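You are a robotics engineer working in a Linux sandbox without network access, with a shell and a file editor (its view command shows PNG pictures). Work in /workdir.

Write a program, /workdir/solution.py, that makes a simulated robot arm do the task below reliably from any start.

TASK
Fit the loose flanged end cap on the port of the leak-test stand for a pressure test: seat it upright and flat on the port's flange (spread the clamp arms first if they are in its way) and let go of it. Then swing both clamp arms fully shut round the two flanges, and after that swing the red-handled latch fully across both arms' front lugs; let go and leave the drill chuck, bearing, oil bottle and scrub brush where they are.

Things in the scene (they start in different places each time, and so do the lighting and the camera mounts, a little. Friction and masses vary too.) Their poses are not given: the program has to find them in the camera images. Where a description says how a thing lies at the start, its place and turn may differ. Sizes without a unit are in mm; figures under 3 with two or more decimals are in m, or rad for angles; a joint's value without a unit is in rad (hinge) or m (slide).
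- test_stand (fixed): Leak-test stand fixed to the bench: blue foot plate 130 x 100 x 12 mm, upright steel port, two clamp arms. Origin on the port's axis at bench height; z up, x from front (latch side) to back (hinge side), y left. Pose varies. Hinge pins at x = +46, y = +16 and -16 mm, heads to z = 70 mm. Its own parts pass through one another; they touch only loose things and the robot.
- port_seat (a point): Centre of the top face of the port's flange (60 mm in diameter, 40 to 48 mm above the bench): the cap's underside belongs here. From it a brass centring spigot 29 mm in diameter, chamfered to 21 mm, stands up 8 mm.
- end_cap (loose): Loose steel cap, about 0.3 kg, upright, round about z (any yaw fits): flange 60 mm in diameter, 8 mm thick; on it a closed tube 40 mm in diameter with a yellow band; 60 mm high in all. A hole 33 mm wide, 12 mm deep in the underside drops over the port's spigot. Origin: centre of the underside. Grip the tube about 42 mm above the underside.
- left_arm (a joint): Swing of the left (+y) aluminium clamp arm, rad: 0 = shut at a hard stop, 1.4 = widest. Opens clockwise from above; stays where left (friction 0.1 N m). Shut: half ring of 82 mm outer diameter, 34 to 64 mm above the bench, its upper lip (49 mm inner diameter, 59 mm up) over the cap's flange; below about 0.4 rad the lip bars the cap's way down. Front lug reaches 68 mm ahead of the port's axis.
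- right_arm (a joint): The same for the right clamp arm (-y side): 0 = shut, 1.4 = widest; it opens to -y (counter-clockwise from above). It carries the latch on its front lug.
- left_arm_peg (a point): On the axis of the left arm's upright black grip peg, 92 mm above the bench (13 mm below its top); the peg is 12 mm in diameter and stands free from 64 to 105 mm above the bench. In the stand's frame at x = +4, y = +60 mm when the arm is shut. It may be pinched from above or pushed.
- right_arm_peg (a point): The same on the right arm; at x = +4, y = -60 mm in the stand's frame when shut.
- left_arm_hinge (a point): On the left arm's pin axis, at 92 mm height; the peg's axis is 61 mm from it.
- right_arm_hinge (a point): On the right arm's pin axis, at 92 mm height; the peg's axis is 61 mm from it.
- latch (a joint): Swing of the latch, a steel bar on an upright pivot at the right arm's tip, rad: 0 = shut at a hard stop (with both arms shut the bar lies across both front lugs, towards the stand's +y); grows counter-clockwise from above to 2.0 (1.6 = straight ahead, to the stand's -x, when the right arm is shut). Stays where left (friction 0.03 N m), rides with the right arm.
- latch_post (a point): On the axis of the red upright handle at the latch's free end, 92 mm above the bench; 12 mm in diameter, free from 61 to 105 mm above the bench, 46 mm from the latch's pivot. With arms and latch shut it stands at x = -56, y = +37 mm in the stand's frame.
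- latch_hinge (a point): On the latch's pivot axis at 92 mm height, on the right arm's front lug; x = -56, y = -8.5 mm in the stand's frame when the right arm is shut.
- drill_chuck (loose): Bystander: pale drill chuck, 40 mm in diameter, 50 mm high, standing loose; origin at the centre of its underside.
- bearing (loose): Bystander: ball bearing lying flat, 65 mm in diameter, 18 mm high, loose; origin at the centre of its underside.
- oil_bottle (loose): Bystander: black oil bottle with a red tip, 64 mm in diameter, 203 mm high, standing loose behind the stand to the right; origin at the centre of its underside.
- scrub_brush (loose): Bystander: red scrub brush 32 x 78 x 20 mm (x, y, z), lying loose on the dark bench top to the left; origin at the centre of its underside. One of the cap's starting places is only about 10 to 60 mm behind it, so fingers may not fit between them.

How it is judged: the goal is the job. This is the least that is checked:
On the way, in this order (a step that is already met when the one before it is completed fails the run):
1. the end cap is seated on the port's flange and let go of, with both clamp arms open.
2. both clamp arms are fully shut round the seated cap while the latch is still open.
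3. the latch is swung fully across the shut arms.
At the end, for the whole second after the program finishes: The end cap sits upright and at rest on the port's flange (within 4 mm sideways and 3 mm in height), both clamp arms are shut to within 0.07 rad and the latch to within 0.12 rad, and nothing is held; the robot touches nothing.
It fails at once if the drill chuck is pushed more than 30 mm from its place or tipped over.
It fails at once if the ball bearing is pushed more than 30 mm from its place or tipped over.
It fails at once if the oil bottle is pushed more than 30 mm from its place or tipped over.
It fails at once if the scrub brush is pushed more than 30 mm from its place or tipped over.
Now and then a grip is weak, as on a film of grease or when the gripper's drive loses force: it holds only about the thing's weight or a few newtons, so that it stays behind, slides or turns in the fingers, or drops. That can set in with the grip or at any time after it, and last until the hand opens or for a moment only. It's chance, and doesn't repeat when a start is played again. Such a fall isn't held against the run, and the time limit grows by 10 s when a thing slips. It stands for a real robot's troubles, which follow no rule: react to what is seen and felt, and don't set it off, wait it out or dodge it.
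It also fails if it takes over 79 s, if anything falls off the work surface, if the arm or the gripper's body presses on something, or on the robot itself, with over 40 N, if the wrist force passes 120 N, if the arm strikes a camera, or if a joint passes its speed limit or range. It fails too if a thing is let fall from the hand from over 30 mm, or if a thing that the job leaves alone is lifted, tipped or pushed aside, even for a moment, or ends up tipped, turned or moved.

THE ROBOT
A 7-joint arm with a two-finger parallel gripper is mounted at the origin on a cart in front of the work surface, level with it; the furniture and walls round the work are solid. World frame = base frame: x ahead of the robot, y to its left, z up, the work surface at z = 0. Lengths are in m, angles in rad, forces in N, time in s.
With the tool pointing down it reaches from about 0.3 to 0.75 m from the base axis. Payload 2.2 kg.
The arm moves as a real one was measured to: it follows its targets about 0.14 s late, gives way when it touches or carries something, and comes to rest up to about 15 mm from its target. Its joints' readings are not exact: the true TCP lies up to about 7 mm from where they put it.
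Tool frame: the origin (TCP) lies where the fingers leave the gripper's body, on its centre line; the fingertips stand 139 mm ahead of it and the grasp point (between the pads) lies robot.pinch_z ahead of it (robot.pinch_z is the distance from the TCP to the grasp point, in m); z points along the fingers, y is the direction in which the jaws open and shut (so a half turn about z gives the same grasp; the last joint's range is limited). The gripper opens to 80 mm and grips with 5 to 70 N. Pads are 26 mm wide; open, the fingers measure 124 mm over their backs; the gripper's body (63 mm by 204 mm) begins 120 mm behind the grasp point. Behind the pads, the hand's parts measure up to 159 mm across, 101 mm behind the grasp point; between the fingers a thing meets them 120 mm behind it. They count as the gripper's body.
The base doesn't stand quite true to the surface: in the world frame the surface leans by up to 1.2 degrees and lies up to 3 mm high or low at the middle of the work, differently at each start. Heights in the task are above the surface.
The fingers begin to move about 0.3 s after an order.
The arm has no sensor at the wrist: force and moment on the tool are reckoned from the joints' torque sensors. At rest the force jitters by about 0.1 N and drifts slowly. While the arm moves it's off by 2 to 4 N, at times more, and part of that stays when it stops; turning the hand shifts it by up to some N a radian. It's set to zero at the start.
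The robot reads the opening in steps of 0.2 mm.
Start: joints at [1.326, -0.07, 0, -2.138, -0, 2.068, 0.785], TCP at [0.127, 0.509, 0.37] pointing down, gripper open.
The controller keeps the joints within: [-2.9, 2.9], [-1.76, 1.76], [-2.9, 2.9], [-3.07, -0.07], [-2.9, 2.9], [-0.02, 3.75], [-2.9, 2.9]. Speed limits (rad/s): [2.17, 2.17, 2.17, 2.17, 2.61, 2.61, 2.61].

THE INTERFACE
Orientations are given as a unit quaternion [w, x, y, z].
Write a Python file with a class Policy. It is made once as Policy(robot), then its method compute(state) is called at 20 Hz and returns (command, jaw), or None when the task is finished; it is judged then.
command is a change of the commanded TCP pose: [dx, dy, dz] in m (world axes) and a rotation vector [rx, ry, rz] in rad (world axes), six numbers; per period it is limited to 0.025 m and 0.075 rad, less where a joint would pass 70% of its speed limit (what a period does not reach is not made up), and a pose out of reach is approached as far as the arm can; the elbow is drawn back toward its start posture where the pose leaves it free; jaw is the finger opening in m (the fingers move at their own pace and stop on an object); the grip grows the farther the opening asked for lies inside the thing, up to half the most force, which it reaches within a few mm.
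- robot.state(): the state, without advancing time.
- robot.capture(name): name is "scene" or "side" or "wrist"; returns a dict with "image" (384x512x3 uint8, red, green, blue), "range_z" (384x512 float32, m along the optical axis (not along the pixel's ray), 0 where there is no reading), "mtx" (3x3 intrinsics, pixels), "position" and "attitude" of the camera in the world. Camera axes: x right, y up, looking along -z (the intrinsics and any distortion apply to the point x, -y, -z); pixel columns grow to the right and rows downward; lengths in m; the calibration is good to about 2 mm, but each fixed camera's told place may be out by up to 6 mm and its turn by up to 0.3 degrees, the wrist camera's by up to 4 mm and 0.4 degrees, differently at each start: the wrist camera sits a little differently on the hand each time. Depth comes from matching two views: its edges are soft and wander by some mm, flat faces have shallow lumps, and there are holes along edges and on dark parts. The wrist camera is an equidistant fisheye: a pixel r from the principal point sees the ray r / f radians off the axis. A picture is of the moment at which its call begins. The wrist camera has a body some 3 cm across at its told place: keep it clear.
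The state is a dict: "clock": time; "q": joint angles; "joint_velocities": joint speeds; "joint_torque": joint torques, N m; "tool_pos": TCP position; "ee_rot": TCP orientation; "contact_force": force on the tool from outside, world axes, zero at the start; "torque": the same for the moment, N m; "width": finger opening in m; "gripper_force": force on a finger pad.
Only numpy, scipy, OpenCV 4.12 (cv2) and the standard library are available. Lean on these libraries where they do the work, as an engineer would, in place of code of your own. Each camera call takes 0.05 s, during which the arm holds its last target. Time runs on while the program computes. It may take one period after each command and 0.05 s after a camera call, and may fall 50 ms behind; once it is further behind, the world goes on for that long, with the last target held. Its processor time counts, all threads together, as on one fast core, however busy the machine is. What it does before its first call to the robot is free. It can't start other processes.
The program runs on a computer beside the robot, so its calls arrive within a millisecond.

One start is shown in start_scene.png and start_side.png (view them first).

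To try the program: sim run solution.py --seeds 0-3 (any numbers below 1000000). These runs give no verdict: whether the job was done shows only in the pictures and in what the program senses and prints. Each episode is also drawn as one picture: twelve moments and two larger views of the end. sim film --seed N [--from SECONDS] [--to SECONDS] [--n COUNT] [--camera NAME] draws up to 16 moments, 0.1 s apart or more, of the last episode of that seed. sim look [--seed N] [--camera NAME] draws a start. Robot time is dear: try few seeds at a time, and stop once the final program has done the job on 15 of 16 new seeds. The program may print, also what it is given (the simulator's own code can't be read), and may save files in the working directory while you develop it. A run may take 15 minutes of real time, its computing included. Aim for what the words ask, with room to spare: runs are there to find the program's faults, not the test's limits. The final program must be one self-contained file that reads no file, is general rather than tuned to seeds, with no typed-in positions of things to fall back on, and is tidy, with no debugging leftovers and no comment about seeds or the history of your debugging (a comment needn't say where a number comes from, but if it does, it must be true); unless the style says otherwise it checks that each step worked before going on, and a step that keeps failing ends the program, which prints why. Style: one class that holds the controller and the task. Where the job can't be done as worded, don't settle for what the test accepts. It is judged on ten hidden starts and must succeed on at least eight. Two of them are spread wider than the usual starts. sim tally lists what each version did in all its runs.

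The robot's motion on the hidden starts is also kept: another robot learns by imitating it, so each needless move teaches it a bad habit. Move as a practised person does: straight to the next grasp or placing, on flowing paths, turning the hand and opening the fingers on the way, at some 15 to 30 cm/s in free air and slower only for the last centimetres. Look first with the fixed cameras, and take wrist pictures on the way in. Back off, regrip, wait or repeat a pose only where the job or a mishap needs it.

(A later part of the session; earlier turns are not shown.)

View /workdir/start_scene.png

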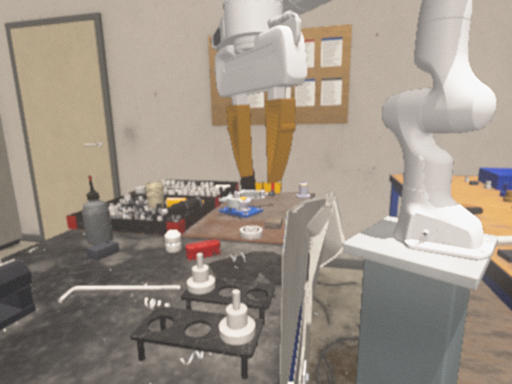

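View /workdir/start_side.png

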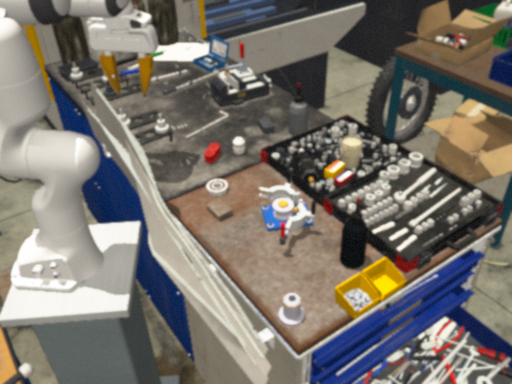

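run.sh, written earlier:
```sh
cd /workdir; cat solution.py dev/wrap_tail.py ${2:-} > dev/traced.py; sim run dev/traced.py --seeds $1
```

```bash
cd /workdir && cat -n solution.py | sed -n 1,430p
```

```bash
cd /workdir && cat -n solution.py | sed -n 430,900p
```

```bash
cd /workdir && cat dev/run.sh dev/off.py dev/off2.py dev/show.py; python3 dev/show.py 38577 | tail -30; ls dev data | head -100
```

```text
     1	"""Seat the end cap on the leak-test stand, shut both clamp arms, then shut the latch.
     2	
     3	The fixed cameras give the layout; wrist pictures taken on the way in refine it. The hand follows
     4	overlapping smooth strokes. Pegs and latch handle are pushed with the pad of a half-open hand.
     5	Lengths are in m, angles in rad. A hand pose is (x, y, z, yaw, pitch) of the grasp point; a
     6	positive pitch leans the hand, about the jaws' axis, towards its camera's side.
     7	"""
     8	from types import SimpleNamespace
     9	
    10	import cv2
    11	import numpy as np
    12	from scipy.optimize import least_squares, minimize
    13	from scipy.spatial import cKDTree
    14	from scipy.spatial.transform import Rotation
    15	
    16	# The stand, in its own frame.
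    17	PLATE = (-0.055, 0.075, 0.050, 0.012)  # front, back, half width, height
    18	SEAT_Z, ARM_TOP, HANDLE_TOP, HANDLE_RADIUS = 0.048, 0.064, 0.105, 0.006
    19	LEFT, RIGHT, LATCH = range(3)
    20	JOINT_NAMES = ("left arm", "right arm", "latch")
    21	TURN = (-1, 1, 1)  # +1 where a joint opens counter-clockwise
    22	PIVOTS = np.array([[0.046, 0.016, 0], [0.046, -0.016, 0], [-0.056, -0.0085, 0]])
    23	HANDLES = np.array([[0.004, 0.060, 0], [0.004, -0.060, 0], [-0.056, 0.037, 0]])
    24	WIDEST = (1.4, 1.4, 2.0)
    25	SHUT = (0.05, 0.05, 0.09)  # a joint seen below this angle counts as shut
    26	ARM_BARS, ARM_CLEAR, ARM_SPREAD = 0.48, 0.62, 0.80  # lip touches the cap / leaves room / goal
    27	
    28	# The cap.
    29	CAP_HEIGHT, TUBE_RADIUS, FLANGE_RADIUS, FLANGE_HEIGHT, GRIP_HEIGHT = 0.060, 0.020, 0.030, 0.008, 0.042
    30	
    31	BOTTLE_HEIGHT = 0.203
    32	
    33	# The hand.
    34	TIP = 0.0186  # fingertips ahead of the grasp point
    35	FINGER_FACE = 0.012  # tool x of the fingers' face towards the wrist camera
    36	JAW_WIDE, JAW_PICK, JAW_GRIP, JAW_RELEASE, JAW_PUSH, JAW_PINCH = 0.080, 0.068, 0.028, 0.058, 0.030, 0.009
    37	PUSH_HEIGHT = 0.103  # grasp point above the bench while pushing a handle
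    38	SPEED, TURN_RATE, ACCELERATION, RAMP = 0.28, 1.25, 0.8, 0.6  # peaks within a stroke; time to reach them
    39	
    40	# The arm: link table (a, d, sine of the twist), and each joint's lag and friction dead band.
    41	LINKS = ((0, 0.333, 0), (0, 0, -1), (0, 0.316, 1), (0.0825, 0, 1), (-0.0825, 0.384, -1), (0, 0, 1),
    42	         (0.088, 0, 1))
    43	JOINT_LAG = np.array([0.17, 0.21, 0.16, 0.22, 0.17, 0.24, 0.18])
    44	DEAD_BAND = np.array([0.004, 0.007, 0.002, 0.004, 0.017, 0.005, 0.017])
    45	JOINT_SPEED = np.array([2.17, 2.17, 2.17, 2.17, 2.61, 2.61, 2.61])
    46	PERIOD, LAG = 0.05, 0.2
    47	UP = np.array([0.0, 0.0, 1.0])
    48	RISE = np.array([0.0, 0.0, 1.0, 0.0, 0.0])
    49	
    50	
    51	def unit(v):
    52	    return v / np.linalg.norm(v)
    53	
    54	
    55	def spin(angle):
    56	    c, s = np.cos(angle), np.sin(angle)
    57	    return np.array([[c, -s, 0], [s, c, 0], [0, 0, 1]])
    58	
    59	
    60	def from_quaternion(q):
    61	    return Rotation.from_quat(q, scalar_first=True).as_matrix()
    62	
    63	
    64	def from_vector(v):
    65	    return cv2.Rodrigues(np.asarray(v, float))[0]
    66	
    67	
    68	def to_vector(rot):
    69	    return Rotation.from_matrix(rot).as_rotvec()
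    70	
    71	
    72	def upright(up, yaw=0.0):
    73	    """Frame with z along `up`, turned by `yaw`."""
    74	    return from_vector(np.arccos(np.clip(up[2], -1, 1)) * unit(np.cross(UP, up) + 1e-12)) @ spin(yaw)
    75	
    76	
    77	def ease(u, ramp):
    78	    """Progress 0..1 of a stroke that speeds up and slows down over the share `ramp` of its time."""
    79	    if u > 0.5:
    80	        return 1 - ease(1 - u, ramp)
    81	    gained = 2 * ramp / np.pi * (1 - np.cos(np.pi / 2 * min(u / ramp, 1))) + max(u - ramp, 0)
    82	    return gained / (1 - 2 * ramp + 4 * ramp / np.pi)
    83	
    84	
    85	def thinned(points, cell):
    86	    return points[np.unique(np.round(points / cell), axis=0, return_index=True)[1]]
    87	
    88	
    89	def grid(xs, ys, zs):
    90	    return np.stack(np.meshgrid(xs, ys, zs), -1).reshape(-1, 3)
    91	
    92	
    93	def ring(radius, z, count=24):
    94	    a = np.linspace(0, 2 * np.pi, count, endpoint=False)
    95	    return np.c_[radius * np.cos(a), radius * np.sin(a), np.full(count, z)]
    96	
    97	
    98	def arm_top(side):
    99	    """Points on the top face of a shut clamp arm: ring, front lug and the spur under the peg."""
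   100	    p = grid(np.arange(-0.067, 0.045, 0.003), np.arange(0.0045, 0.056, 0.0027), [ARM_TOP])
   101	    x, y = p[:, 0], p[:, 1]
   102	    r = np.hypot(x, y)
   103	    keep = ((r > 0.0245) & (r < 0.041) & (y > 0.34 * r) | (x < -0.035) & (y < 0.0135)
   104	            | (r > 0.04) & (abs(x - 0.003) < 0.008))
   105	    return p[keep] * [1, -TURN[side], 1]
   106	
   107	
   108	def post(joint):
   109	    """Points inside a joint's upright handle when everything is shut."""
   110	    return HANDLES[joint] + np.vstack([ring(0.004, z, 8) for z in np.linspace(0.07, HANDLE_TOP, 6)])
   111	
   112	
   113	def cap_surface():
   114	    """Points on the cap and their normals."""
   115	    flats = [(0.007, CAP_HEIGHT, 6, 1), (0.015, CAP_HEIGHT, 14, 1), (0.026, FLANGE_HEIGHT, 20, 1), (0.024, 0, 16, -1)]
   116	    walls = [(TUBE_RADIUS, z) for z in (0.02, 0.035, 0.05)] + [(FLANGE_RADIUS, FLANGE_HEIGHT / 2)]
   117	    points = [ring(r, z, count) for r, z, count, _ in flats] + [ring(r, z, 16) for r, z in walls]
   118	    normals = [np.tile(sign * UP, (count, 1)) for *_, count, sign in flats] + [ring(1, 0, 16)] * len(walls)
   119	    return np.vstack(points), np.vstack(normals)
   120	
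   121	
   122	ARM_TOPS = (arm_top(LEFT), arm_top(RIGHT))
   123	STAND_BODY = np.vstack([grid(np.linspace(*PLATE[:2], 12), np.linspace(-PLATE[2], PLATE[2], 9), [PLATE[3]]),
   124	                        ring(0.030, SEAT_Z), ring(0.012, 0.056), PIVOTS[:2] + 0.070 * UP])
   125	CAP_POINTS, CAP_NORMALS = cap_surface()
   126	ANY_AXIS = np.vstack([ring(np.sin(tilt), np.cos(tilt), count)
   127	                      for tilt, count in ((0, 1), (0.4, 8), (0.85, 12), (1.3, 16), (1.76, 20))])
   128	
   129	
   130	def swung(points, joint, angles):
   131	    """Where points riding on a joint lie in the stand's frame at the given joint angles."""
   132	    points = (points - PIVOTS[joint]) @ spin(TURN[joint] * angles[joint]).T + PIVOTS[joint]
   133	    return swung(points, RIGHT, angles) if joint == LATCH else points
   134	
   135	
   136	def with_angle(angles, joint, angle):
   137	    return [angle if j == joint else a for j, a in enumerate(angles)]
   138	
   139	
   140	class Policy:
   141	    def __init__(self, robot):
   142	        self.robot = robot
   143	        self.state = robot.state()
   144	        self.script = self.task()
   145	        self.jaw = self.state["width"]
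   146	
   147	        # Controller: the reference is `base` plus all strokes, on the program's own clock.
   148	        position, self.sent_rot = self.hand()
   149	        self.sent_pos = self.state["tool_pos"].copy()
   150	        self.base = np.r_[position, np.arctan2(self.sent_rot[1, 0], self.sent_rot[0, 0]), 0]
   151	        self.strokes = []
   152	        self.time, self.clock = 0.0, self.state["clock"]
   153	        self.hand_up = UP.copy()
   154	        self.integral = np.zeros(6)
   155	
   156	        # What is known of the scene.
   157	        self.rays = {}
   158	        self.mount_error = np.zeros(3)
   159	        self.bench_point, self.up = np.zeros(3), UP.copy()
   160	        self.stand, self.stand_yaw, self.angles = None, 0.0, np.zeros(3)
   161	        self.sureness = np.zeros(3)  # how well each joint was seen since it last moved
   162	        self.cap, self.cap_axis, self.cap_home, self.not_the_cap = None, UP.copy(), None, []
   163	        self.held_base, self.held_axis = GRIP_HEIGHT * UP, -UP  # the gripped cap, in the hand's frame
   164	        self.clutter = np.zeros((0, 3))
   165	
   166	    def compute(self, state):
   167	        self.sense(state)
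   168	        try:
   169	            next(self.script)
   170	        except StopIteration:
   171	            return None
   172	        except RuntimeError as reason:
   173	            print(f"Stopped: {reason}")
   174	            return None
   175	        return self.servo(), self.jaw
   176	
   177	    # ------------------------------------------------------------------ the task
   178	
   179	    def task(self):
   180	        self.survey()
   181	        yield from self.fit_cap()
   182	        yield from self.close_clamp()
   183	        print("The cap is seated, both arms are shut and the latch is across.")
   184	
   185	    def fit_cap(self):
   186	        for _ in range(6):
   187	            if self.cap_axis @ self.up > np.cos(0.9):
   188	                yield from self.spread_arms()
   189	            if not (yield from self.pick()):
   190	                continue
   191	            site = yield from (self.place() if abs(self.held_tilt()) < 0.6 else self.stand_cap_up())
   192	            if (yield from self.check_cap(site)):
   193	                return
   194	        raise RuntimeError("the cap could not be picked up and seated")
   195	
   196	    def spread_arms(self):
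   197	        for side in (LEFT, RIGHT):
   198	            for _ in range(3):
   199	                goal = self.spread_angle(side)
   200	                if self.angles[side] > min(ARM_CLEAR, goal - 0.05):
   201	                    break
   202	                yield from self.swing(side, lambda: self.spread_angle(side))
   203	            else:
   204	                raise RuntimeError(f"the {JOINT_NAMES[side]} does not open")
   205	
   206	    def close_clamp(self):
   207	        tries = [0, 0, 0]
   208	        while unshut := [j for j in (LEFT, RIGHT, LATCH) if self.angles[j] > SHUT[j]]:
   209	            joint = unshut[0]
   210	            tries[joint] += 1
   211	            if tries[joint] > 4:
   212	                raise RuntimeError(f"the {JOINT_NAMES[joint]} does not shut")
   213	            if joint != LATCH and self.angles[LATCH] < 0.6:
   214	                yield from self.swing(LATCH, lambda: 1.4)
   215	            yield from self.swing(joint, lambda: 0.0, earlier=range(joint))
   216	            if self.angles[LATCH] <= SHUT[LATCH]:
   217	                yield from self.withdraw()
   218	
   219	    def withdraw(self):
   220	        """Rise clear of the stand and check the result."""
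   221	        yield from self.until(self.move(self.aim() + 0.075 * RISE, 0.8) + 0.1)
   222	        view = self.look("wrist")
   223	        if not self.see_stand(view):
   224	            raise RuntimeError("the stand is not seen for the last check")
   225	        if not self.cap_is_seated(view):
   226	            raise RuntimeError("the cap is no longer on its seat")
   227	
   228	    def pick(self):
   229	        """Grip the cap's tube from above; true if it is firmly between the fingers."""
   230	        here = self.aim()
   231	        there, back = (np.linalg.norm((self.cap - p)[:2]) + 1e-3 for p in (here[:3], self.stand))
   232	        turn = self.grip_turn(here[3] + (self.seat_yaw() - here[3]) * there / (there + back))
   233	
   234	        def goal():
   235	            return self.grip_pose(*turn)
   236	
   237	        def sight(view):
   238	            nonlocal turn
   239	            self.see_stand(view)
   240	            found = self.see_cap(view)
   241	            if found:
   242	                self.note_clutter(view, self.cap, 0.12)
   243	                turn = self.grip_turn(turn[0])
   244	            return found
   245	
   246	        self.jaw = JAW_PICK if self.cap_axis @ self.up > 0.99 else JAW_WIDE
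   247	        passes_stand = not self.sureness.any() and np.linalg.norm((self.stand - here[:3])[:2]) < there - 0.1
   248	        if not (yield from self.approach(goal, 0.070, TIP, sight, early=passes_stand * (back + 0.05))):
   249	            self.not_the_cap.append(self.cap)
   250	            yield from self.find_lost_cap(self.cap)
   251	            return False
   252	        arrival = self.move(goal(), 0.85)
   253	        yield from self.until(arrival - 0.55)
   254	        if self.see_cap(self.look("wrist")):
   255	            self.move(goal(), 0.45)
   256	        yield from self.until(arrival - 0.25)
   257	        self.cap_home = self.cap if self.cap_home is None else self.cap_home
   258	        for _ in range(2):
   259	            self.jaw = JAW_GRIP
   260	            yield from self.until(self.time + 1.1, lambda: self.state["gripper_force"] > 15)
   261	            if self.holding() and self.state["gripper_force"] > 15:
   262	                break
   263	            yield from self.let_go()
   264	        else:
   265	            yield from self.find_lost_cap(self.cap)
   266	            return False
   267	        position, rot = self.hand()
   268	        self.held_base = (self.cap - position) @ rot * [1, 0, 1]
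   269	        self.held_axis = unit(self.cap_axis @ rot * [1, 0, 1])
   270	        return True
   271	
   272	    def place(self):
   273	        """Carry the cap to the port, seat it and let go; returns where it left the hand."""
   274	        yaw, start = self.seat_yaw(), self.aim()
   275	
   276	        def goal():
   277	            # The cap keeps within its play on the spigot to the side away from a close lip.
   278	            close = np.clip((ARM_CLEAR + 0.05 - self.angles[:2]) / 0.1, 0, 1)
   279	            aside = 0.001 * np.r_[-close.max(), close[RIGHT] - close[LEFT], 0]
   280	            return self.carry_pose(self.in_world(SEAT_Z * UP + aside), yaw)
   281	
   282	        def sight(view):
   283	            self.see_held_cap(view)
   284	            return self.see_stand(view)
   285	
   286	        distance = np.linalg.norm((goal() - start)[:2])
   287	        yield from self.approach(goal, 0.045, GRIP_HEIGHT, sight, self.dropped, early=distance - 0.02)
   288	        for retry in range(3):
   289	            if self.dropped() or min(self.angles[:2]) < ARM_BARS:
   290	                break
   291	            if retry:
   292	                yield from self.until(self.move(goal() + 0.04 * RISE, 0.5) + LAG, self.dropped)
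   293	            yield from self.lower(goal, sight)
   294	            view = self.look("wrist")
   295	            if self.cap_is_seated(view):
   296	                self.note_clutter(view, self.push_pose(RIGHT, self.angles[RIGHT], 0, 0), 0.1)
   297	                return (yield from self.let_go())
   298	            self.see_held_cap(view)
   299	        if self.holding():
   300	            yield from self.set_down(lambda: self.carry_pose(self.cap_home, start[3]))
   301	        return (yield from self.let_go())
   302	
   303	    def stand_cap_up(self):
   304	        """Turn a cap that was gripped lying, and leave it on its flange's edge to rock upright."""
   305	        tilt = self.held_tilt()
   306	        pitch = -np.sign(tilt) * min(abs(tilt) - 0.3, 0.85)
   307	        here = self.aim()
   308	
   309	        def pose(site, yaw):
   310	            base = np.r_[site[:2], self.bench_z(site) + FLANGE_RADIUS * abs(np.sin(tilt + pitch))]
   311	            return np.r_[base - self.attitude(yaw, pitch) @ self.held_base, yaw, pitch]
   312	
   313	        obstacles = self.obstacles()
   314	
   315	        def merit(choice):
   316	            end = pose(*choice)
   317	            space = np.linalg.norm(obstacles[:, :2] - choice[0][:2], axis=1).min() - FLANGE_RADIUS - 0.015
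   318	            on_way = [self.room(here + (end - here) * u + 0.08 * RISE, obstacles) for u in (0.25, 0.5, 0.75)]
   319	            return (min(space, self.room(end, obstacles), *on_way) - 0.002 * abs(end[3] - here[3])
   320	                    - 0.01 * np.linalg.norm((end - here)[:2]))
   321	
   322	        choice = max(((site, yaw) for site in (self.cap, self.cap_home)
   323	                      for yaw in np.arange(*self.yaw_range(site, 0.5), 0.3)), key=merit)
   324	        yield from self.set_down(lambda: pose(*choice))
   325	        site = yield from self.let_go(JAW_WIDE)
   326	        yield from self.until(self.time + 0.5)
   327	        yield from self.until(self.move(self.aim() + 0.09 * RISE) - 0.3)
   328	        yield from self.until(self.move(self.aim() * [1, 1, 1, 1, 0]))
   329	        return site
   330	
   331	    def set_down(self, goal):
   332	        yield from self.approach(goal, 0.08, CAP_HEIGHT, self.see_held_cap, self.dropped)
   333	        yield from self.lower(goal, self.see_held_cap)
   334	
   335	    def lower(self, goal, sight):
   336	        """Go down to a pose, slowly over the last part, until the cap is felt to land."""
   337	        def landed():
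   338	            down = self.hand()[0][2] < goal()[2] + 0.0015
   339	            return self.dropped() or self.state["contact_force"][2] - free > (3.5 if down else 15)
   340	
   341	        if self.dropped():
   342	            return
   343	        free = self.state["contact_force"][2]
   344	        near = self.move(goal() + 0.018 * RISE, 0.75)
   345	        yield from self.until(near - 0.45, landed)
   346	        if not landed():
   347	            sight(self.look("wrist"))
   348	            self.move(goal() + 0.018 * RISE, 0.45)
   349	            yield from self.until(near - 0.25, landed)
   350	        if not landed():
   351	            end = self.move(goal() - 0.008 * RISE, 1.0)
   352	            yield from self.until(near + LAG, landed)
   353	            free = min(self.state["contact_force"][2], free + 2)
   354	            yield from self.until(end + 0.5, landed)
   355	        self.halt()
   356	
   357	    def let_go(self, opening=JAW_RELEASE):
   358	        """Open the hand; returns where it was."""
   359	        site = self.hand()[0]
   360	        if self.dropped():
   361	            self.brake()
   362	            opening = JAW_WIDE
   363	        self.jaw = opening
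   364	        yield from self.until(self.time + 1.2, lambda: self.state["width"] > opening - 0.014)
   365	        return site
   366	
   367	    def check_cap(self, site):
   368	        """True if the cap, which left the hand at `site`, is on its seat; else finds where it is."""
   369	        if self.cap_is_seated(self.look("wrist")):
   370	            return True
   371	        self.sureness[:] = 0
   372	        yield from self.find_lost_cap(site)
   373	        return np.linalg.norm(self.cap - self.in_world(SEAT_Z * UP)) < 0.004 and self.cap_axis @ self.up > 0.997
   374	
   375	    def find_lost_cap(self, site):
   376	        """Find the cap at rest in any pose near `site`, looking from higher up if need be."""
   377	        self.jaw = JAW_WIDE
   378	        for height, offset in ((None, 0), (0.19, 0.05), (0.28, 0.03), (0.28, 0.16), (0.28, -0.08)):
   379	            if height:
   380	                yaw = self.aim()[3]
   381	                lookout = np.r_[site[:2] - offset * spin(yaw)[:2, 0], height, yaw, 0]
   382	                yield from self.approach(lambda: lookout, 0, TIP)
   383	                yield from self.until(self.time + 0.4)
   384	            view = self.look("wrist")
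   385	            self.see_stand(view)
   386	            found = self.locate_cap(view, site, 0.22, ANY_AXIS)
   387	            if found:
   388	                self.cap, self.cap_axis = found
   389	                for _ in range(12):
   390	                    before = self.cap
   391	                    yield from self.until(self.time + 0.2)
   392	                    if self.see_cap(self.look("wrist"), 0.06, ANY_AXIS) and np.linalg.norm(self.cap - before) < 0.003:
   393	                        break
   394	                self.clutter = self.without_cap(self.clutter, FLANGE_RADIUS)
   395	                return
   396	            if self.find_cap():
   397	                return
   398	        raise RuntimeError("the cap is lost: no camera sees it")
   399	
   400	    def holding(self):
   401	        return abs(self.state["width"] - 2 * TUBE_RADIUS) < 0.006
   402	
   403	    def dropped(self):
   404	        return not self.holding()
   405	
   406	    def held_tilt(self):
   407	        return np.arctan2(self.held_axis[0], -self.held_axis[2])
   408	
   409	    def swing(self, joint, target, earlier=()):
   410	        """Straddle a joint's handle and push it round to the angle `target()`.
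   411	
   412	        Gives up before touching it if one of the `earlier` joints is seen not to be shut.
   413	        """
   414	        def straddle():
   415	            return self.push_pose(joint, self.angles[joint], self.angles[joint], target())
   416	
   417	        cramped = target() == 0 and self.room(straddle(), self.clutter, JAW_PUSH) < 0.001
   418	
   419	        def goal():
   420	            return straddle() + [0, 0, 0, cramped * np.pi / 2, 0]
   421	
   422	        def undone():
   423	            return any(self.angles[j] > SHUT[j] for j in earlier)
   424	
   425	        def blocked():
   426	            return self.state["contact_force"][2] - free > 12
   427	
   428	        yield from self.approach(goal, 0.042, TIP, self.see_stand, undone, jaw=JAW_PUSH)
   429	        if undone():
   430	            self.brake()
```

```text
   430	            self.brake()
   431	            return
   432	        free = self.state["contact_force"][2]
   433	        yield from self.until(self.move(goal(), 0.6) - 0.1, blocked)
   434	        if blocked():
   435	            self.halt()
   436	        elif cramped:
   437	            yield from self.drag(joint, self.angles[joint], max(self.angles[joint] - 0.5, 0.1))
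   438	        else:
   439	            yield from self.push(joint, self.angles[joint], target())
   440	        self.sureness[joint] = 0
   441	
   442	    def drag(self, joint, start, end):
   443	        """Pinch a handle from the sides and draw it along, where no finger fits behind it."""
   444	        def position(u):
   445	            return self.push_pose(joint, start + (end - start) * u, start, end) * [1, 1, 1, 0, 0]
   446	
   447	        self.jaw = JAW_PINCH
   448	        yield from self.until(self.time + 1.0, lambda: self.state["gripper_force"] > 5)
   449	        yield from self.until(self.stroke(lambda u: position(u) - position(0), 0.8))
   450	        self.angles[joint], self.jaw = end, JAW_PUSH
   451	        yield from self.until(self.time + 1.0, lambda: self.state["width"] > JAW_PUSH - 0.012)
   452	
   453	    def push(self, joint, start, end):
   454	        """Push the straddled handle along its arc, on to the hard stop if shutting; notes the angle felt."""
   455	        first, last = (self.push_pose(joint, a, start, end) for a in (start, end))
   456	        side = np.sign((last - first)[:3] @ spin((first[3] + last[3]) / 2)[:, 1])
   457	        play = JAW_PUSH / 2 - HANDLE_RADIUS
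   458	
   459	        def ahead(yaw):
   460	            return np.r_[side * spin(yaw)[:, 1], 0, 0]
   461	
   462	        def arc(u):
   463	            pose = self.push_pose(joint, start + (end - start) * u, start, end)
   464	            return pose - first + ahead(pose[3]) * play * u
   465	
   466	        lead = ahead(last[3])
   467	        arrival = self.stroke(arc, 0.55 + 0.6 * abs(end - start))
   468	        stopped = False
   469	        if end == 0:
   470	            yield from self.until(arrival - 0.3)
   471	            arrival = self.move(self.aim() + lead * 0.016, 0.9)
   472	            yield from self.until(self.time + 0.2)
   473	            sliding = self.state["gripper_force"]
   474	            while self.time < arrival + 0.6 and not stopped:
   475	                yield
   476	                sliding = min(sliding, self.state["gripper_force"])
   477	                stopped = self.state["gripper_force"] > 1.5 * sliding + 1.2
   478	        else:
   479	            yield from self.until(arrival + LAG)
   480	
   481	        felt = self.hand()[0] - lead[:3] * play
   482	        angles = np.arange(0, WIDEST[joint], 0.02)
   483	        angle = min(angles, key=lambda a: abs((self.push_pose(joint, a, start, end)[:3] - felt) @ lead[:3])
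   484	                    + 0.1 * np.linalg.norm(self.push_pose(joint, a, start, end)[:3] - felt))
   485	        if self.state["gripper_force"] > 0.1:
   486	            self.angles[joint] = 0 if stopped and angle < 0.15 else angle
   487	        self.halt()
   488	        self.move(self.aim() - lead * 0.008, 0.3)
   489	
   490	    # ------------------------------------------------------------------ planning
   491	
   492	    def in_world(self, points):
   493	        return self.stand + np.asarray(points) @ upright(self.up, self.stand_yaw).T
   494	
   495	    def bench_z(self, xy):
   496	        return self.bench_point[2] - (xy[..., :2] - self.bench_point[:2]) @ self.up[:2] / self.up[2]
   497	
   498	    @staticmethod
   499	    def yaw_range(position, margin=0.0):
   500	        """Hand yaws that keep the last joint off its limits."""
   501	        bearing = np.arctan2(position[1], position[0])
   502	        return bearing - 1.95 + margin, bearing + 3.4 - margin
   503	
   504	    def seat_yaw(self):
   505	        """The cap is seated with the hand already turned for the left arm's peg."""
   506	        return self.push_yaw(LEFT, self.angles[LEFT], 0.0, self.angles[LEFT])
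   507	
   508	    def carry_pose(self, base, yaw):
   509	        """The hand pose that holds the cap upright with its underside at `base`."""
   510	        pitch = -self.held_tilt() if abs(self.held_tilt()) > 0.06 else 0.0
   511	        return np.r_[base - self.attitude(yaw, pitch) @ self.held_base, yaw, pitch]
   512	
   513	    def push_yaw(self, joint, start, end, angle):
   514	        """Hand yaw with the jaws roughly along the handle's path and the camera towards the right."""
   515	        angle = (start + end) / 2 + (0.5 if joint == LATCH else 0.3) * (angle - (start + end) / 2)
   516	        angles = with_angle(self.angles, joint, angle)
   517	        handle, pivot = swung(np.array([HANDLES[joint], PIVOTS[joint]]), joint, angles)
   518	        along = (handle - pivot) * (1 if joint == RIGHT else -1)
   519	        yaw = self.stand_yaw + (np.arctan2(along[1], along[0]) + 1.5 * np.pi) % (2 * np.pi) - 1.5 * np.pi
   520	        return np.clip(yaw, *self.yaw_range(self.in_world(handle)))
   521	
   522	    def push_pose(self, joint, angle, start, end):
   523	        handle = swung(HANDLES[joint], joint, with_angle(self.angles, joint, angle))
   524	        return np.r_[self.in_world(handle + PUSH_HEIGHT * UP), self.push_yaw(joint, start, end, angle), 0]
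   525	
   526	    def moving_parts(self, angles, joints=(LEFT, RIGHT, LATCH)):
   527	        """Points (x, y, height) on the stand's arms, pegs and latch."""
   528	        bar = np.linspace(PIVOTS[LATCH], HANDLES[LATCH], 10) + ARM_TOP * UP
   529	        parts = np.vstack([swung(np.vstack([(*ARM_TOPS, bar)[j], post(j)]), j, angles) for j in joints])
   530	        return np.c_[self.in_world(parts)[:, :2], parts[:, 2]]
   531	
   532	    def obstacles(self):
   533	        return np.vstack([self.clutter, self.stand_points()])
   534	
   535	    def stand_points(self):
   536	        return np.vstack([self.moving_parts(self.angles)[::2], np.c_[self.in_world(STAND_BODY)[:, :2], STAND_BODY[:, 2]]])
   537	
   538	    def spread_angle(self, side):
   539	        """The widest useful opening of an arm that keeps it off the things near by."""
   540	        tall = self.clutter[self.clutter[:, 2] > 0.03, :2]
   541	        tree = cKDTree(np.vstack([tall, (self.cap + ring(TUBE_RADIUS, 0))[:, :2]]))
   542	        for angle in np.arange(ARM_SPREAD, ARM_CLEAR, -0.03):
   543	            parts = self.moving_parts(with_angle(self.angles, side, angle), ((LEFT,), (RIGHT, LATCH))[side])
   544	            hand = self.push_pose(side, angle + 0.15, self.angles[side], angle)
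   545	            if tree.query(parts[:, :2])[0].min() > 0.012 and self.room(hand, self.clutter, JAW_PUSH) > 0.004:
   546	                return angle
   547	        return ARM_CLEAR
   548	
   549	    def room(self, pose, obstacles, jaw=JAW_PICK):
   550	        """Clearance, up to 20 mm, of the hand at a pose; lower still where a leaning wrist is strained."""
   551	        rot = self.attitude(*pose[3:])
   552	        x, y, z = ((obstacles + (self.bench_z(pose) + 0.010) * UP - pose[:3]) @ rot).T
   553	        behind = TIP - z
   554	        half_y = np.where(behind > 0.135, 0.102, jaw / 2 + np.clip(0.012 + 0.3 * behind, 0.022, 0.04))
   555	        front = np.select([behind > 0.16, behind > 0.11], [0.10, 0.032], 0.014)  # camera, body, fingers
   556	        back = np.select([behind > 0.20, behind > 0.11], [0.06, 0.032], 0.014)  # wrist, body, fingers
   557	        gaps = np.hypot(x - np.clip(x, -back, front), np.maximum(abs(y) - half_y, 0))[behind > 0]
   558	        wrist = np.linalg.norm(pose[:2] - 0.4 * rot[:2, 2])
   559	        strain = max(0, abs(wrist - 0.56) - 0.14) if abs(pose[4]) > 0.1 else 0
   560	        return np.sort(np.r_[gaps[gaps < 0.02], [0.02] * 4])[:4].mean() - 1e-4 * np.sum(gaps == 0) - 0.3 * strain
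   561	
   562	    def grip_pose(self, yaw, pitch):
   563	        point = self.cap + GRIP_HEIGHT * self.cap_axis
   564	        point[2] = max(point[2], self.bench_z(point) + TIP + 0.008)
   565	        return np.r_[point, yaw, pitch]
   566	
   567	    def grip_turn(self, wanted):
   568	        """Yaw and pitch for the grip: along the cap's axis, with room to spare, near the `wanted` yaw."""
   569	        obstacles = self.obstacles()
   570	        tilted = self.cap_axis @ self.up < 0.995
   571	        distance = np.linalg.norm(obstacles[:, :2] - self.cap[:2], axis=1)
   572	        obstacles = obstacles[distance < 0.1 + obstacles[:, 2] * (2 if tilted else 0.3)]
   573	        yaws = wanted + np.arange(-3.2, 3.21, 0.1)
   574	        if tilted:
   575	            yaws = np.r_[yaws, np.arctan2(self.cap_axis[1], self.cap_axis[0]) + np.pi * np.arange(-1, 3)]
   576	
   577	        def choices():
   578	            for yaw in np.unique(np.clip(yaws, *self.yaw_range(self.cap))):
   579	                axis = self.cap_axis @ upright(self.up, yaw)
   580	                lean = np.arctan2(axis[0], axis[2]) if tilted else 0.0
   581	                for pitch in {np.clip(lean, -limit, limit) for limit in (0.3, 0.6)}:
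   582	                    misfit = 0.3 * axis[1] ** 2 + 0.02 * abs(lean - pitch) + 0.005 * abs(yaw - wanted)
   583	                    yield self.room(self.grip_pose(yaw, pitch), obstacles) - misfit, yaw, pitch
   584	
   585	        return max(choices())[1:]
   586	
   587	    def approach(self, goal, hover, hang, sight=None, abort=lambda: False, jaw=None, early=0.0):
   588	        """Fly over all obstacles to above `goal()`, steering by wrist pictures on the way in.
   589	
   590	        `hang` is how far the hand or its load reaches below the grasp point; `early` is a distance
   591	        to go at which an extra picture is wanted. Returns just before arrival, so that the descent
   592	        blends in; true if `sight` found what it looked for.
   593	        """
   594	        start, end = self.aim(), goal()
   595	        travel = end[:2] - start[:2]
   596	        distance = np.linalg.norm(travel) + 1e-6
   597	        points = self.obstacles()
   598	        along = np.clip((points[:, :2] - start[:2]) @ travel / distance ** 2, 0, 1)
   599	        near = np.linalg.norm(points[:, :2] - start[:2] - along[:, None] * travel, axis=1) < 0.06
   600	        needed = points[near, 2] + self.bench_z(points[near]) + hang + 0.02
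   601	        passed = np.clip(along[near] + 0.06 / distance, 0, 1)
   602	        top = max(start[2], end[2] + hover, needed.max(initial=0))
   603	        above = max(hover, (top - (top - needed) / passed).max(initial=0) - end[2]) * RISE
   604	
   605	        if top > start[2] + 0.005:
   606	            risen = self.move(start + (top - start[2]) * RISE)
   607	            share = (needed[along[near] * distance < 0.07].max(initial=0) - 0.02 - start[2]) / (top - start[2])
   608	            share = np.arccos(1 - 2 * np.clip(share, 0.3, 1)) / np.pi
   609	            yield from self.until(self.time + share * (risen - self.time) - PERIOD, abort)
   610	        if abort():
   611	            return False
   612	        self.jaw = jaw or self.jaw
   613	        arrival = self.move(end + above)
   614	        gaps = [early] * int(early > 0.17) + [0.13] * int(distance > 0.13) + [0.065, 0.012]
   615	        seen = False
   616	        for gap in gaps if sight else ():
   617	            yield from self.until(arrival + 0.4, lambda: abort() or self.gap() < gap)
   618	            if abort():
   619	                return False
   620	            seen = sight(self.look("wrist")) or seen
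   621	            arrival = max(arrival, self.move(goal() + above, min(arrival - self.time, 0.8)))
   622	            if seen and gap < 0.1:
   623	                break
   624	            yield
   625	        yield from self.until(arrival - 0.3, abort)
   626	        return seen
   627	
   628	    # ------------------------------------------------------------------ motion control
   629	
   630	    def sense(self, state):
   631	        self.state = state
   632	        self.time += min(state["clock"] - self.clock, 2 * PERIOD)
   633	        self.clock = state["clock"]
   634	
   635	    def hand(self):
   636	        rot = from_quaternion(self.state["ee_rot"])
   637	        return self.state["tool_pos"] + self.robot.pinch_z * rot[:, 2], rot
   638	
   639	    def attitude(self, yaw, pitch):
   640	        return upright(self.hand_up, yaw) @ from_vector([0, pitch, 0]) * [1, -1, -1]
   641	
   642	    def reference(self, time):
   643	        return self.base + sum(path(min(max((time - begin) / span, 0), 1)) for begin, span, path in self.strokes)
   644	
   645	    def twist(self, time):
   646	        before, after = self.reference(time - PERIOD), self.reference(time + PERIOD)
   647	        rate = (after - before) / (2 * PERIOD)
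   648	        return np.r_[rate[:3], spin(after[3]) @ [0, rate[4], rate[3]]]
   649	
   650	    def aim(self):
   651	        """The pose at which the strokes under way will end."""
   652	        return self.reference(np.inf)
   653	
   654	    def gap(self):
   655	        return np.linalg.norm(self.aim()[:2] - self.hand()[0][:2])
   656	
   657	    def stroke(self, path, span):
   658	        """Add the displacement path(0..1) to the motion; returns the time at which it ends."""
   659	        self.strokes.append((self.time, span, lambda u: path(ease(u, min(0.5, RAMP / span)))))
   660	        return self.time + span
   661	
   662	    def move(self, pose, at_least=0.0):
   663	        step = pose - self.aim()
   664	        length = np.linalg.norm(step[:3])
   665	        steady = max(length / SPEED, np.hypot(step[3], 1.5 * step[4]) / TURN_RATE)
   666	        span = max(at_least, 0.3, min(np.pi / 2 * steady, steady + (2 - 4 / np.pi) * RAMP),
   667	                   min(np.pi * np.sqrt(length / (2 * ACCELERATION)), 2 * RAMP))
   668	        return self.stroke(lambda u: step * u, span)
   669	
   670	    def halt(self):
   671	        """End all strokes where the hand has met something."""
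   672	        self.base = np.r_[self.hand()[0], self.reference(self.time)[3:]]
   673	        self.strokes = []
   674	
   675	    def brake(self):
   676	        """End all strokes by coasting to a stop."""
   677	        past, last, now = (self.reference(self.time - ago) for ago in (LAG, PERIOD, 0))
   678	        self.base = past
   679	        self.strokes = [(self.time - LAG, LAG, lambda u: (now - past) * u),
   680	                        (self.time, 0.35, lambda u: (now - last) / PERIOD * 0.35 * (u - u * u / 2))]
   681	
   682	    def until(self, time, event=lambda: False):
   683	        while self.time < time and not event():
   684	            yield
   685	
   686	    def jacobian(self, point):
   687	        frame, columns = np.eye(4), []
   688	        for (a, d, twist), q in zip(LINKS, self.state["q"]):
   689	            flat = 1 - abs(twist)
   690	            frame = frame @ [[1, 0, 0, a], [0, flat, -twist, -d * twist], [0, twist, flat, d * flat], [0, 0, 0, 1]]
   691	            frame[:3, :3] = frame[:3, :3] @ spin(q)
   692	            columns.append(np.r_[np.cross(frame[:3, 2], point - frame[:3, 3]), frame[:3, 2]])
   693	        return np.array(columns).T
   694	
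   695	    def servo(self):
   696	        """The command that makes the hand follow the reference, LAG behind it."""
   697	        while self.strokes and sum(self.strokes[0][:2]) < self.time - LAG - PERIOD:
   698	            self.base = self.base + self.strokes.pop(0)[2](1.0)
   699	        self.hand_up = unit(self.hand_up + 0.15 * (self.up - self.hand_up))
   700	        position, rot = self.hand()
   701	        jacobian = self.jacobian(position)
   702	        inverse = np.linalg.pinv(jacobian, 0.01)
   703	
   704	        due = self.reference(self.time - LAG)
   705	        error = np.r_[due[:3] - position, to_vector(self.attitude(*due[3:]) @ rot.T)]
   706	        slip = self.twist(self.time - LAG) - jacobian @ self.state["joint_velocities"]
   707	        coming = self.twist(self.time - LAG / 2)
   708	        joint_rate = inverse @ coming
   709	        friction = 0.5 * DEAD_BAND * np.tanh((inverse @ error + 0.15 * joint_rate) / (0.6 * DEAD_BAND))
   710	        bound = np.repeat([0.004, 0.012], 3)
   711	        gain = 2 / (1 + np.linalg.norm(coming[:3]) / 0.05)
   712	        self.integral = np.clip(self.integral + gain * PERIOD * np.clip(error, -bound, bound), -4 * bound, 4 * bound)
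   713	        trim = (jacobian @ ((JOINT_LAG - LAG) * joint_rate + friction)
   714	                + np.clip(error + 0.12 * slip, -4 * bound, 4 * bound) + self.integral)
   715	
   716	        pose = self.reference(self.time)
   717	        rot = from_vector(trim[3:]) @ self.attitude(*pose[3:])
   718	        tcp = pose[:3] + trim[:3] - self.robot.pinch_z * rot[:, 2]
   719	        command = np.r_[tcp - self.sent_pos, to_vector(rot @ self.sent_rot.T)]
   720	        joint_step = np.linalg.pinv(self.jacobian(self.state["tool_pos"]), 0.01) @ command
   721	        command /= max(1, np.linalg.norm(command[:3]) / 0.024, np.linalg.norm(command[3:]) / 0.074,
   722	                       np.max(abs(joint_step) / (0.6 * JOINT_SPEED * PERIOD)))
   723	        self.sent_pos = self.sent_pos + command[:3]
   724	        self.sent_rot = from_vector(command[3:]) @ self.sent_rot
   725	        return command
   726	
   727	    # ------------------------------------------------------------------ pictures
   728	
   729	    def look(self, name):
   730	        """Take a picture; returns it with each pixel's world point and height above the bench."""
   731	        self.sense(self.robot.state())
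   732	        hand, hand_rot = self.hand()
   733	        shot = self.robot.capture(name)
   734	        width = self.state["width"]
   735	        self.sense(self.robot.state())
   736	        view = SimpleNamespace(fisheye=name == "wrist", mtx=shot["mtx"], rot=from_quaternion(shot["attitude"]),
   737	                               origin=shot["position"], depth=shot["range_z"], hand=hand, hand_rot=hand_rot,
   738	                               width=width, hsv=cv2.cvtColor(shot["image"], cv2.COLOR_RGB2HSV))
   739	        if name not in self.rays:
   740	            rows, cols = np.indices(view.depth.shape)
   741	            x, y = (cols - view.mtx[0, 2]) / view.mtx[0, 0], (rows - view.mtx[1, 2]) / view.mtx[1, 1]
   742	            r = np.hypot(x, y) + 1e-9
   743	            scale = np.tan(r) / r if view.fisheye else 1
   744	            self.rays[name] = np.dstack([x * scale, -y * scale, -np.ones_like(x)]).astype(np.float32)
   745	        if view.fisheye:
   746	            view.origin = view.origin - hand_rot @ self.mount_error
   747	        view.points = cv2.transform(self.rays[name] * view.depth[..., None], np.c_[view.rot, view.origin])
   748	        view.points[view.depth == 0] = np.nan
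   749	        self.fit_bench(view)
   750	        return view
   751	
   752	    def fit_bench(self, view):
   753	        """Fit the bench's plane; the wrist camera's fit becomes the reference for the hand."""
   754	        p = view.points[::5, ::5].reshape(-1, 3).astype(float)
   755	        reach = np.hypot(p[:, 0], p[:, 1])
   756	        p = p[(abs(p[:, 2]) < 0.03) & (p[:, 0] > 0.2) & (reach > 0.33) & (reach < 0.8)]
   757	        point, up = self.bench_point, self.up
   758	        if len(p) > 300:
   759	            design, keep = np.c_[p[:, :2], np.ones(len(p))], p[:, 2] < np.median(p[:, 2]) + 0.008
   760	            for tolerance in (0.006, 0.004, 0.003, 0.002, 0.002):
   761	                plane = np.linalg.lstsq(design[keep], p[keep, 2], rcond=None)[0]
   762	                keep = abs(design @ plane - p[:, 2]) < tolerance
   763	            point, up = p[keep].mean(0), unit(np.r_[-plane[:2], 1])
   764	            if view.fisheye:
   765	                self.bench_point, self.up = point, up
   766	        view.bench_point, view.up = point, up
   767	        view.height = view.points @ up.astype(np.float32) - np.float32(point @ up)
   768	
   769	    @staticmethod
   770	    def sample(view, image, points):
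   771	        """Values of a float image where world points appear in it; NaN outside the picture."""
   772	        p = (points.reshape(-1, 3) - view.origin) @ view.rot
   773	        r = np.hypot(p[:, 0], p[:, 1]) + 1e-9
   774	        scale = np.arctan2(r, -p[:, 2]) / r if view.fisheye else -1 / p[:, 2]
   775	        pixels = p[:, :2] * scale[:, None] * [view.mtx[0, 0], -view.mtx[1, 1]] + view.mtx[:2, 2]
   776	        pixels = pixels.astype(np.float32).reshape(-1, points.shape[-2], 2)
   777	        return cv2.remap(image, pixels, None, cv2.INTER_LINEAR, borderValue=np.nan).reshape(points.shape[:-1])
   778	
   779	    @staticmethod
   780	    def colour(view, hue, saturation):
   781	        """Mask of the pixels within a range of OpenCV hues and above a saturation."""
   782	        return cv2.inRange(view.hsv, (hue[0], saturation, 30), (hue[1], 255, 255)) > 0
   783	
   784	    def red(self, view):
   785	        return self.colour(view, (0, 8), 120) | self.colour(view, (170, 180), 120)
   786	
   787	    @staticmethod
   788	    def on_bench(view, point):
   789	        return point - view.up * ((point - view.bench_point) @ view.up)
   790	
   791	    def calibrate_wrist(self, view):
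   792	        """Find how far the wrist camera sits from its told place, from the open fingers' faces."""
   793	        p = (view.points[view.depth > 0] - view.hand) @ view.hand_rot
   794	        x, y = p[(p[:, 2] > -0.045) & (p[:, 2] < 0.005), :2].T
   795	        beyond = abs(y) - view.width / 2
   796	        pads = [y[(abs(x) < 0.006) & (abs(beyond) < 0.006) & (y * side > 0)] for side in (-1, 1)]
   797	        face = x[(abs(beyond - 0.01) < 0.005) & (abs(x - FINGER_FACE) < 0.008)]
   798	        if min(map(len, (*pads, face))) > 50:
   799	            self.mount_error = np.array([np.median(face) - FINGER_FACE, np.mean([np.median(v) for v in pads]), 0])
   800	
   801	    def survey(self):
   802	        self.calibrate_wrist(self.look("wrist"))
   803	        views = [self.look("side"), self.look("scene")]
   804	        self.find_stand(views[0])
   805	        if not self.find_cap(views):
   806	            raise RuntimeError("the cap is not seen standing on the bench")
   807	
   808	    # ------------------------------------------------------------------ seeing the stand
   809	
   810	    def find_stand(self, view):
   811	        """Rough pose and joint angles of the stand from a fixed camera."""
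   812	        reach = np.hypot(view.points[..., 0], view.points[..., 1])
   813	        blue = self.colour(view, (95, 125), 70) & (view.height > -0.005) & (view.height < 0.045) & (reach < 0.85)
   814	        count, labels = cv2.connectedComponents(cv2.dilate(np.uint8(blue), np.ones((11, 11))))
   815	        if count < 2:
   816	            raise RuntimeError("the stand's blue plate is not seen")
   817	        blue &= labels == np.bincount(labels[blue]).argmax()
   818	        near = np.linalg.norm(view.points - view.points[blue].mean(0), axis=2) < 0.08
   819	        brass = self.colour(view, (12, 35), 110) & near & (view.height > 0.035) & (view.hsv[..., 2] > 110)
   820	        if brass.sum() < 5:
   821	            raise RuntimeError("the port's brass spigot is not seen")
   822	        ray = np.median(view.points[brass], 0) - view.origin
   823	        spigot = view.origin + ray * (0.053 - (view.origin - view.bench_point) @ view.up) / (ray @ view.up)
   824	        origin = self.on_bench(view, spigot)
   825	
   826	        bench = (view.height < 0.02) & ~blue
   827	        plate_map = cv2.GaussianBlur(np.float32(blue) - bench, (0, 0), 0.7)
   828	        saturation, value = view.hsv[..., 1], view.hsv[..., 2]
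   829	        pale = (saturation < 60) & (value > 1.1 * np.median(value[bench & near])) & ~(view.height < 0.03)
   830	        arm_map = cv2.GaussianBlur(np.float32(pale) + (view.height > 0.045) - 1, (0, 0), 0.7)
   831	        plate = grid(np.linspace(*PLATE[:2], 24), np.linspace(-PLATE[2], PLATE[2], 19), [PLATE[3]])
   832	        steps = np.arange(0, 1.41, 0.05)
   833	        sweeps = [np.array([swung(ARM_TOPS[s][::3], s, (a, a)) for a in steps]) for s in (LEFT, RIGHT)]
   834	
   835	        def score(image, points, yaw, shift=(0, 0)):
   836	            world = origin + [*shift, 0] + points @ upright(view.up, yaw).T
   837	            return np.nan_to_num(self.sample(view, image, world)).mean(-1)
   838	
   839	        def best_at(yaw):
   840	            arms = [score(arm_map, sweep, yaw) for sweep in sweeps]
   841	            return 4 * score(plate_map, plate, yaw) + sum(map(max, arms)), yaw, *(steps[a.argmax()] for a in arms)
   842	
   843	        def misfit(v):
   844	            shift = v[3:] * 0.1
   845	            return 2 * v[3:] @ v[3:] - 4 * score(plate_map, plate, v[0], shift) - sum(
   846	                score(arm_map, swung(ARM_TOPS[s], s, v[1:3]), v[0], shift) for s in (LEFT, RIGHT))
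   847	
   848	        guess = np.r_[max(map(best_at, np.arange(-1.6, 1.6, 0.06)))[1:], 0, 0]
   849	        fit = minimize(misfit, guess, method="Nelder-Mead",
   850	                       options=dict(initial_simplex=guess + 0.04 * np.eye(6, 5), xatol=0.004, fatol=0.002)).x
   851	        self.stand, self.stand_yaw, self.angles[:2] = origin + [*fit[3:] * 0.1, 0], fit[0], fit[1:3]
   852	        red = np.float32(self.red(view) & ~(view.height < 0.04))
   853	        self.angles[LATCH] = self.best_angle(view, LATCH, cv2.GaussianBlur(red, (0, 0), 1), post(LATCH))[0]
   854	        self.stand[2] = 0
   855	
   856	    def see_stand(self, view):
   857	        """Refine the stand's pose from the outlines of plate, flange and spigot, then its joints."""
   858	        blue = self.colour(view, (95, 125), 70)
   859	        brass = self.colour(view, (12, 35), 75) & (abs(view.height - 0.052) < 0.012)
   860	        flange = (abs(view.height - 0.045) < 0.008) & ~blue & ~brass
   861	        maps = [cv2.GaussianBlur(np.float32(inside) - outside, (0, 0), 0.8) for inside, outside in (
   862	            (blue, (view.height < 0.016) & ~blue), (~blue & (abs(view.height - 0.035) < 0.022), blue), (brass, flange))]
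   863	        front, back, half, top = PLATE
   864	        sides = [(grid([x], np.linspace(-0.044, 0.044, 16), [0]), [np.sign(x), 0, 0]) for x in (front, back)]
   865	        sides += [(grid(np.linspace(front + 0.006, back - 0.006, 20), [y], [0]), [0, np.sign(y), 0]) for y in (-half, half)]
   866	        circle = ring(1, 0, 40)
   867	        outlines = [(np.vstack([p for p, _ in sides]), np.vstack([[n] * len(p) for p, n in sides]), 0, top),
   868	                    (circle * 0.030, circle, 0.040, SEAT_Z), (circle * 0.0145, circle, SEAT_Z, 0.051)]
   869	
   870	        origin, yaw = self.on_bench(view, self.stand), self.stand_yaw
   871	        for span, scale in ((0.016, 0.004), (0.008, 0.002), (0.004, 0.0007)):
   872	            rot = upright(view.up, yaw)
   873	            camera = (view.origin - origin) @ rot
   874	            offsets = np.arange(-span, span + 1e-6, 0.0005)
   875	            rows, shifts = [], []
   876	            for image, (points, normals, low, high) in zip(maps, outlines):
   877	                # The silhouette runs along the foot of a side facing the camera, else along its top.
   878	                facing = np.sum((camera - points) * normals, 1) > 0
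   879	                points = points + np.where(facing, low, high)[:, None] * UP
   880	                v = self.sample(view, image, origin + (points[:, None] + offsets[:, None] * normals[:, None]) @ rot.T)
   881	                edge = (v[:, 3:-4] > 0) & (v[:, 4:-3] <= 0) & (v[:, :-7] > 0.6) & (v[:, 7:] < -0.6)
   882	                at = np.where(edge, abs(offsets[3:-4]), 1).argmin(1) + 3
   883	                found = np.flatnonzero(edge.any(1))
   884	                inner, outer = v[found, at[found]], v[found, at[found] + 1]
   885	                shifts.append(offsets[at[found]] + 0.0005 * inner / (inner - outer))
   886	                rows.append(np.c_[normals[found, :2], np.cross(points[found], normals[found])[:, 2] * 10])
   887	            rows, shifts = np.vstack(rows), np.concatenate(shifts)
   888	            if len(shifts) < 30:
   889	                return False
   890	            rows, shifts = np.vstack([rows, 0.3 * np.eye(3)]), np.r_[shifts, 0, 0, 0]
   891	            step = least_squares(lambda v: rows @ v - shifts, np.zeros(3), lambda v: rows, loss="cauchy",
   892	                                 f_scale=scale, max_nfev=10).x
   893	            origin, yaw = origin + rot[:, :2] @ step[:2], yaw + step[2] * 10
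   894	        agree = rows[abs(rows @ step - shifts) < 0.0012]
   895	        if len(agree) < 30 or np.linalg.eigvalsh(agree.T @ agree)[0] < 1:
   896	            return False
   897	        self.stand, self.stand_yaw = origin, yaw
   898	        self.see_joints(view)
   899	        return True
   900
```

```text
cd /workdir; cat solution.py dev/wrap_tail.py ${2:-} > dev/traced.py; sim run dev/traced.py --seeds $1
import sys,glob,time;sys.path.insert(0,'dev');sys.path.insert(0,'.')
from lib import *
import solution as S
np.set_printoptions(precision=3,suppress=True,linewidth=220)
class R:
    pinch_z=0.1204
    def __init__(s,d): s.d=d; s.st=d.get('state') or d['log'][0][0]; s.w=d['wrist']
    def state(s): return s.st
    def capture(s,n): return s.w if n=='wrist' else s.d[n]
if __name__=='__main__':
  ims=[]
  for f in sorted(glob.glob('data/e*_*')):
    d=pickle.load(open(f,'rb'));r=R(d);p=S.Policy(r);t=time.process_time();p.survey();t=time.process_time()-t
    print(f,'%.2fs'%t,'mount',p.mount_error*1000,'\n  side ',p.stand,'%.3f'%p.stand_yaw,p.angles,'cap',p.cap,'spread %.2f %.2f'%(p.spread_angle(0),p.spread_angle(1)),'gripyaw %.2f'%p.grip_yaw(-0.5),len(p.clutter))
    im=d['side']['image'][:,:,::-1].copy();cv2.circle(im,tuple(proj(d['side'],p.cap+[0,0,.03],0).astype(int).tolist()),16,(0,255,0),1);ims.append(im[90:350,140:440])
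    for c in d['pics']:
        r.st=c['state'];r.w=c;t=time.process_time();v=p.look('wrist');t1=time.process_time();ok=p.see_stand(v);t2=time.process_time();ck=p.see_cap(v);t3=time.process_time()
        if ok or ck: print('  wrist',p.stand if ok else '','%.3f'%p.stand_yaw,p.angles,'cap',p.cap if ck else '','ms %d %d %d'%((t1-t)*1e3,(t2-t1)*1e3,(t3-t2)*1e3))
  cv2.imwrite('/tmp/v.png',np.vstack([np.hstack(ims[i*4:i*4+4]) for i in range(4)]))
import sys;sys.path.insert(0,'dev')
from off import *
class P(S.Policy):
    def cap_agreement(s,v,b,a,t,k):
        r=S.Policy.cap_agreement(s,v,b,a,t,k)
        if t<0.004: s.sc=r[0]
        return r
for f in sorted(glob.glob('data/run_*')):
    L=pickle.load(open(f,'rb'));d=dict(state=L['pics'][0][1],wrist=L['pics'][0][2],side=L['pics'][1][2],scene=L['pics'][2][2])
    r=R(d);p=P(r);t=time.time();p.survey();print(f,'%.2f'%(time.time()-t),p.cap,len(p.clutter))
    for l in L['txt']:
        w=l.split()
        if w[1] in('see_cap','see_held_cap'):
            n,st,c=L['pics'][int(w[2][1:])];r.st=st;r.w=c;v=p.look('wrist');t=time.time();p.sc=-9
            if w[1]=='see_cap':
                ok=p.see_cap(v);t1=time.time()-t;p.note_clutter(v);g=p.grip_turn(-1);o=(p.cap,np.array(g))
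            else: ok=p.see_held_cap(v);t1=time.time()-t;o=(p.held_base*1000,p.held_tilt().round(3))
            t2=time.time()-t;sc=p.sc;t=time.time();a=p.locate_cap(v,v.hand,0.22,S.ANY_AXIS)
            print('  ',w[1],ok,'%.2f'%sc,*o,'ms %d %d'%(t1*1e3,t2*1e3),'| was',' '.join(w[3:]),'| any',a and a[0],'%.2f %dms'%(p.sc,(time.time()-t)*1e3))
import sys;sys.path.insert(0,'dev')
from lib import *
np.set_printoptions(precision=1,suppress=True,linewidth=200)
L=pickle.load(open('data/run_%s.pkl'%sys.argv[1],'rb'))
if len(sys.argv)==2: print('\n'.join(L['txt']))
elif sys.argv[2]=='p':
    ims=[]
    for i,(n,st,c) in enumerate(L['pics']):
        if (len(sys.argv)>3 and str(i) in sys.argv[3:]) or (len(sys.argv)==3 and n=='wrist' and i>0):
            im=c['image'][:,:,::-1].copy();cv2.putText(im,'#%d %.2f'%(i,st['clock']),(5,375),0,0.8,(0,255,0),2);ims.append(im if len(sys.argv)>3 else cv2.resize(im,None,fx=.75,fy=.75,interpolation=cv2.INTER_AREA))
    w=5 if len(sys.argv)==3 else 3
    while len(ims)%w: ims.append(ims[0]*0)
    cv2.imwrite('/tmp/v.png',np.vstack([np.hstack(ims[i:i+w]) for i in range(0,len(ims),w)]))
else:
    a,b,k=map(float,sys.argv[2:5])
    for st,r,h,tr,j,c in [s for s in L['steps'] if a<=s[0]['clock']<=b][::int(k)]:
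        print('%.2f'%st['clock'],h*1000,'%.2f'%r[3],'err',(r[:3]-h)*1000,'trim',tr*1000,'F',st['contact_force'],'w %.1f %.0f g %.1f'%(st['width']*1000,j*1000,st['gripper_force']))
 7.47 >> let_go
 7.92 << let_go [0.5475 0.1026 0.0929] hand [0.5477 0.1017 0.0929] F [ 3.3 -3.4  2.2] w 0.048096
 7.92 << place [0.5475 0.1026 0.0929] hand [0.5477 0.1017 0.0929] F [ 3.3 -3.4  2.2] w 0.048096
 7.92 >> check_cap
 7.97      cap_is_seated #12 True
 7.97 << check_cap True hand [0.5478 0.1015 0.0929] F [ 3.3 -3.6  2.3] w 0.052939
 7.97 >> swing0
 7.97 room 0.02
 8.62      see_stand #13 True [0.5478 0.105  0.0055] -0.101 [0.4313 0.9219 1.3531] [0.78 0.74 0.84]
 9.12 >> push0
10.32      halt #13 None [0.5483 0.1597 0.109 ] [ 8.3  3.1 -1. ]
10.32 << push None hand [0.5483 0.1597 0.109 ] F [ 8.3  3.1 -1. ] w 0.03006
10.32 << swing None hand [0.5483 0.1597 0.109 ] F [ 8.3  3.1 -1. ] w 0.03006
10.32 >> swing1
10.32 room 0.02
11.07      see_stand #14 True [0.5479 0.1047 0.0058] -0.105 [-0.0123  0.9193  1.3531] [0.61 0.74 0.84]
11.43      see_stand #15 False [0.5479 0.1047 0.0058] -0.105 [-0.0123  0.9193  1.3531] [0.61 0.74 0.84]
11.93 >> push1
13.38      halt #15 None [0.5355 0.0462 0.1082] [ 7.  -9.3 -0.4]
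13.38 << push None hand [0.5355 0.0462 0.1082] F [ 7.  -9.3 -0.4] w 0.03006
13.38 << swing None hand [0.5355 0.0462 0.1082] F [ 7.  -9.3 -0.4] w 0.03006
13.38 >> swing2
13.38 room 0.02
14.53      see_stand #16 True [0.5471 0.1054 0.0052] -0.097 [-0.0123  0.0177  1.3531] [0.61 0.76 0.84]
15.22 >> push2
17.02      halt #16 None [0.5064 0.149  0.1088] [-2.1 -4.8  3.3]
17.02 << push None hand [0.5064 0.149  0.1088] F [-2.1 -4.8  3.3] w 0.03006
17.02 << swing None hand [0.5064 0.149  0.1088] F [-2.1 -4.8  3.3] w 0.03006
17.02 >> withdraw
17.98      see_stand #17 False [0.5471 0.1054 0.0052] -0.097 [-0.0123  0.0177  0.    ] [0.61 0.76 0.  ]
data:
e2_37307.pkl
e2_37785.pkl
e2_39019.pkl
e2_39647.pkl
e2_39786.pkl
e2_40404.pkl
e2_40722.pkl
e2_40880.pkl
e2_40907.pkl
e2_41144.pkl
e2_41507.pkl
e2_41791.pkl
ex_3607.pkl
ex_3802.pkl
ex_3992.pkl
ex_4134.pkl
run_36076.pkl
run_37307.pkl
run_37785.pkl
run_38577.pkl
run_39019.pkl
run_39647.pkl
run_39786.pkl
run_39925.pkl
run_40404.pkl
run_40722.pkl
run_40880.pkl
run_40907.pkl
run_41144.pkl
run_41507.pkl
run_41653.pkl
run_41791.pkl
start0.pkl
start1.pkl

dev:
arm.py
cap.py
ctl.py
explore.py
explore2.py
id2.py
ident.py
inj1.py
inj2.py
inject.py
lib.py
off.py
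off2.py
run.sh
show.py
summ.py
t.py
t2.py
t3.py
t4.py
traced.py
v.py
v5.py
v7.py
wrap_tail.py
```

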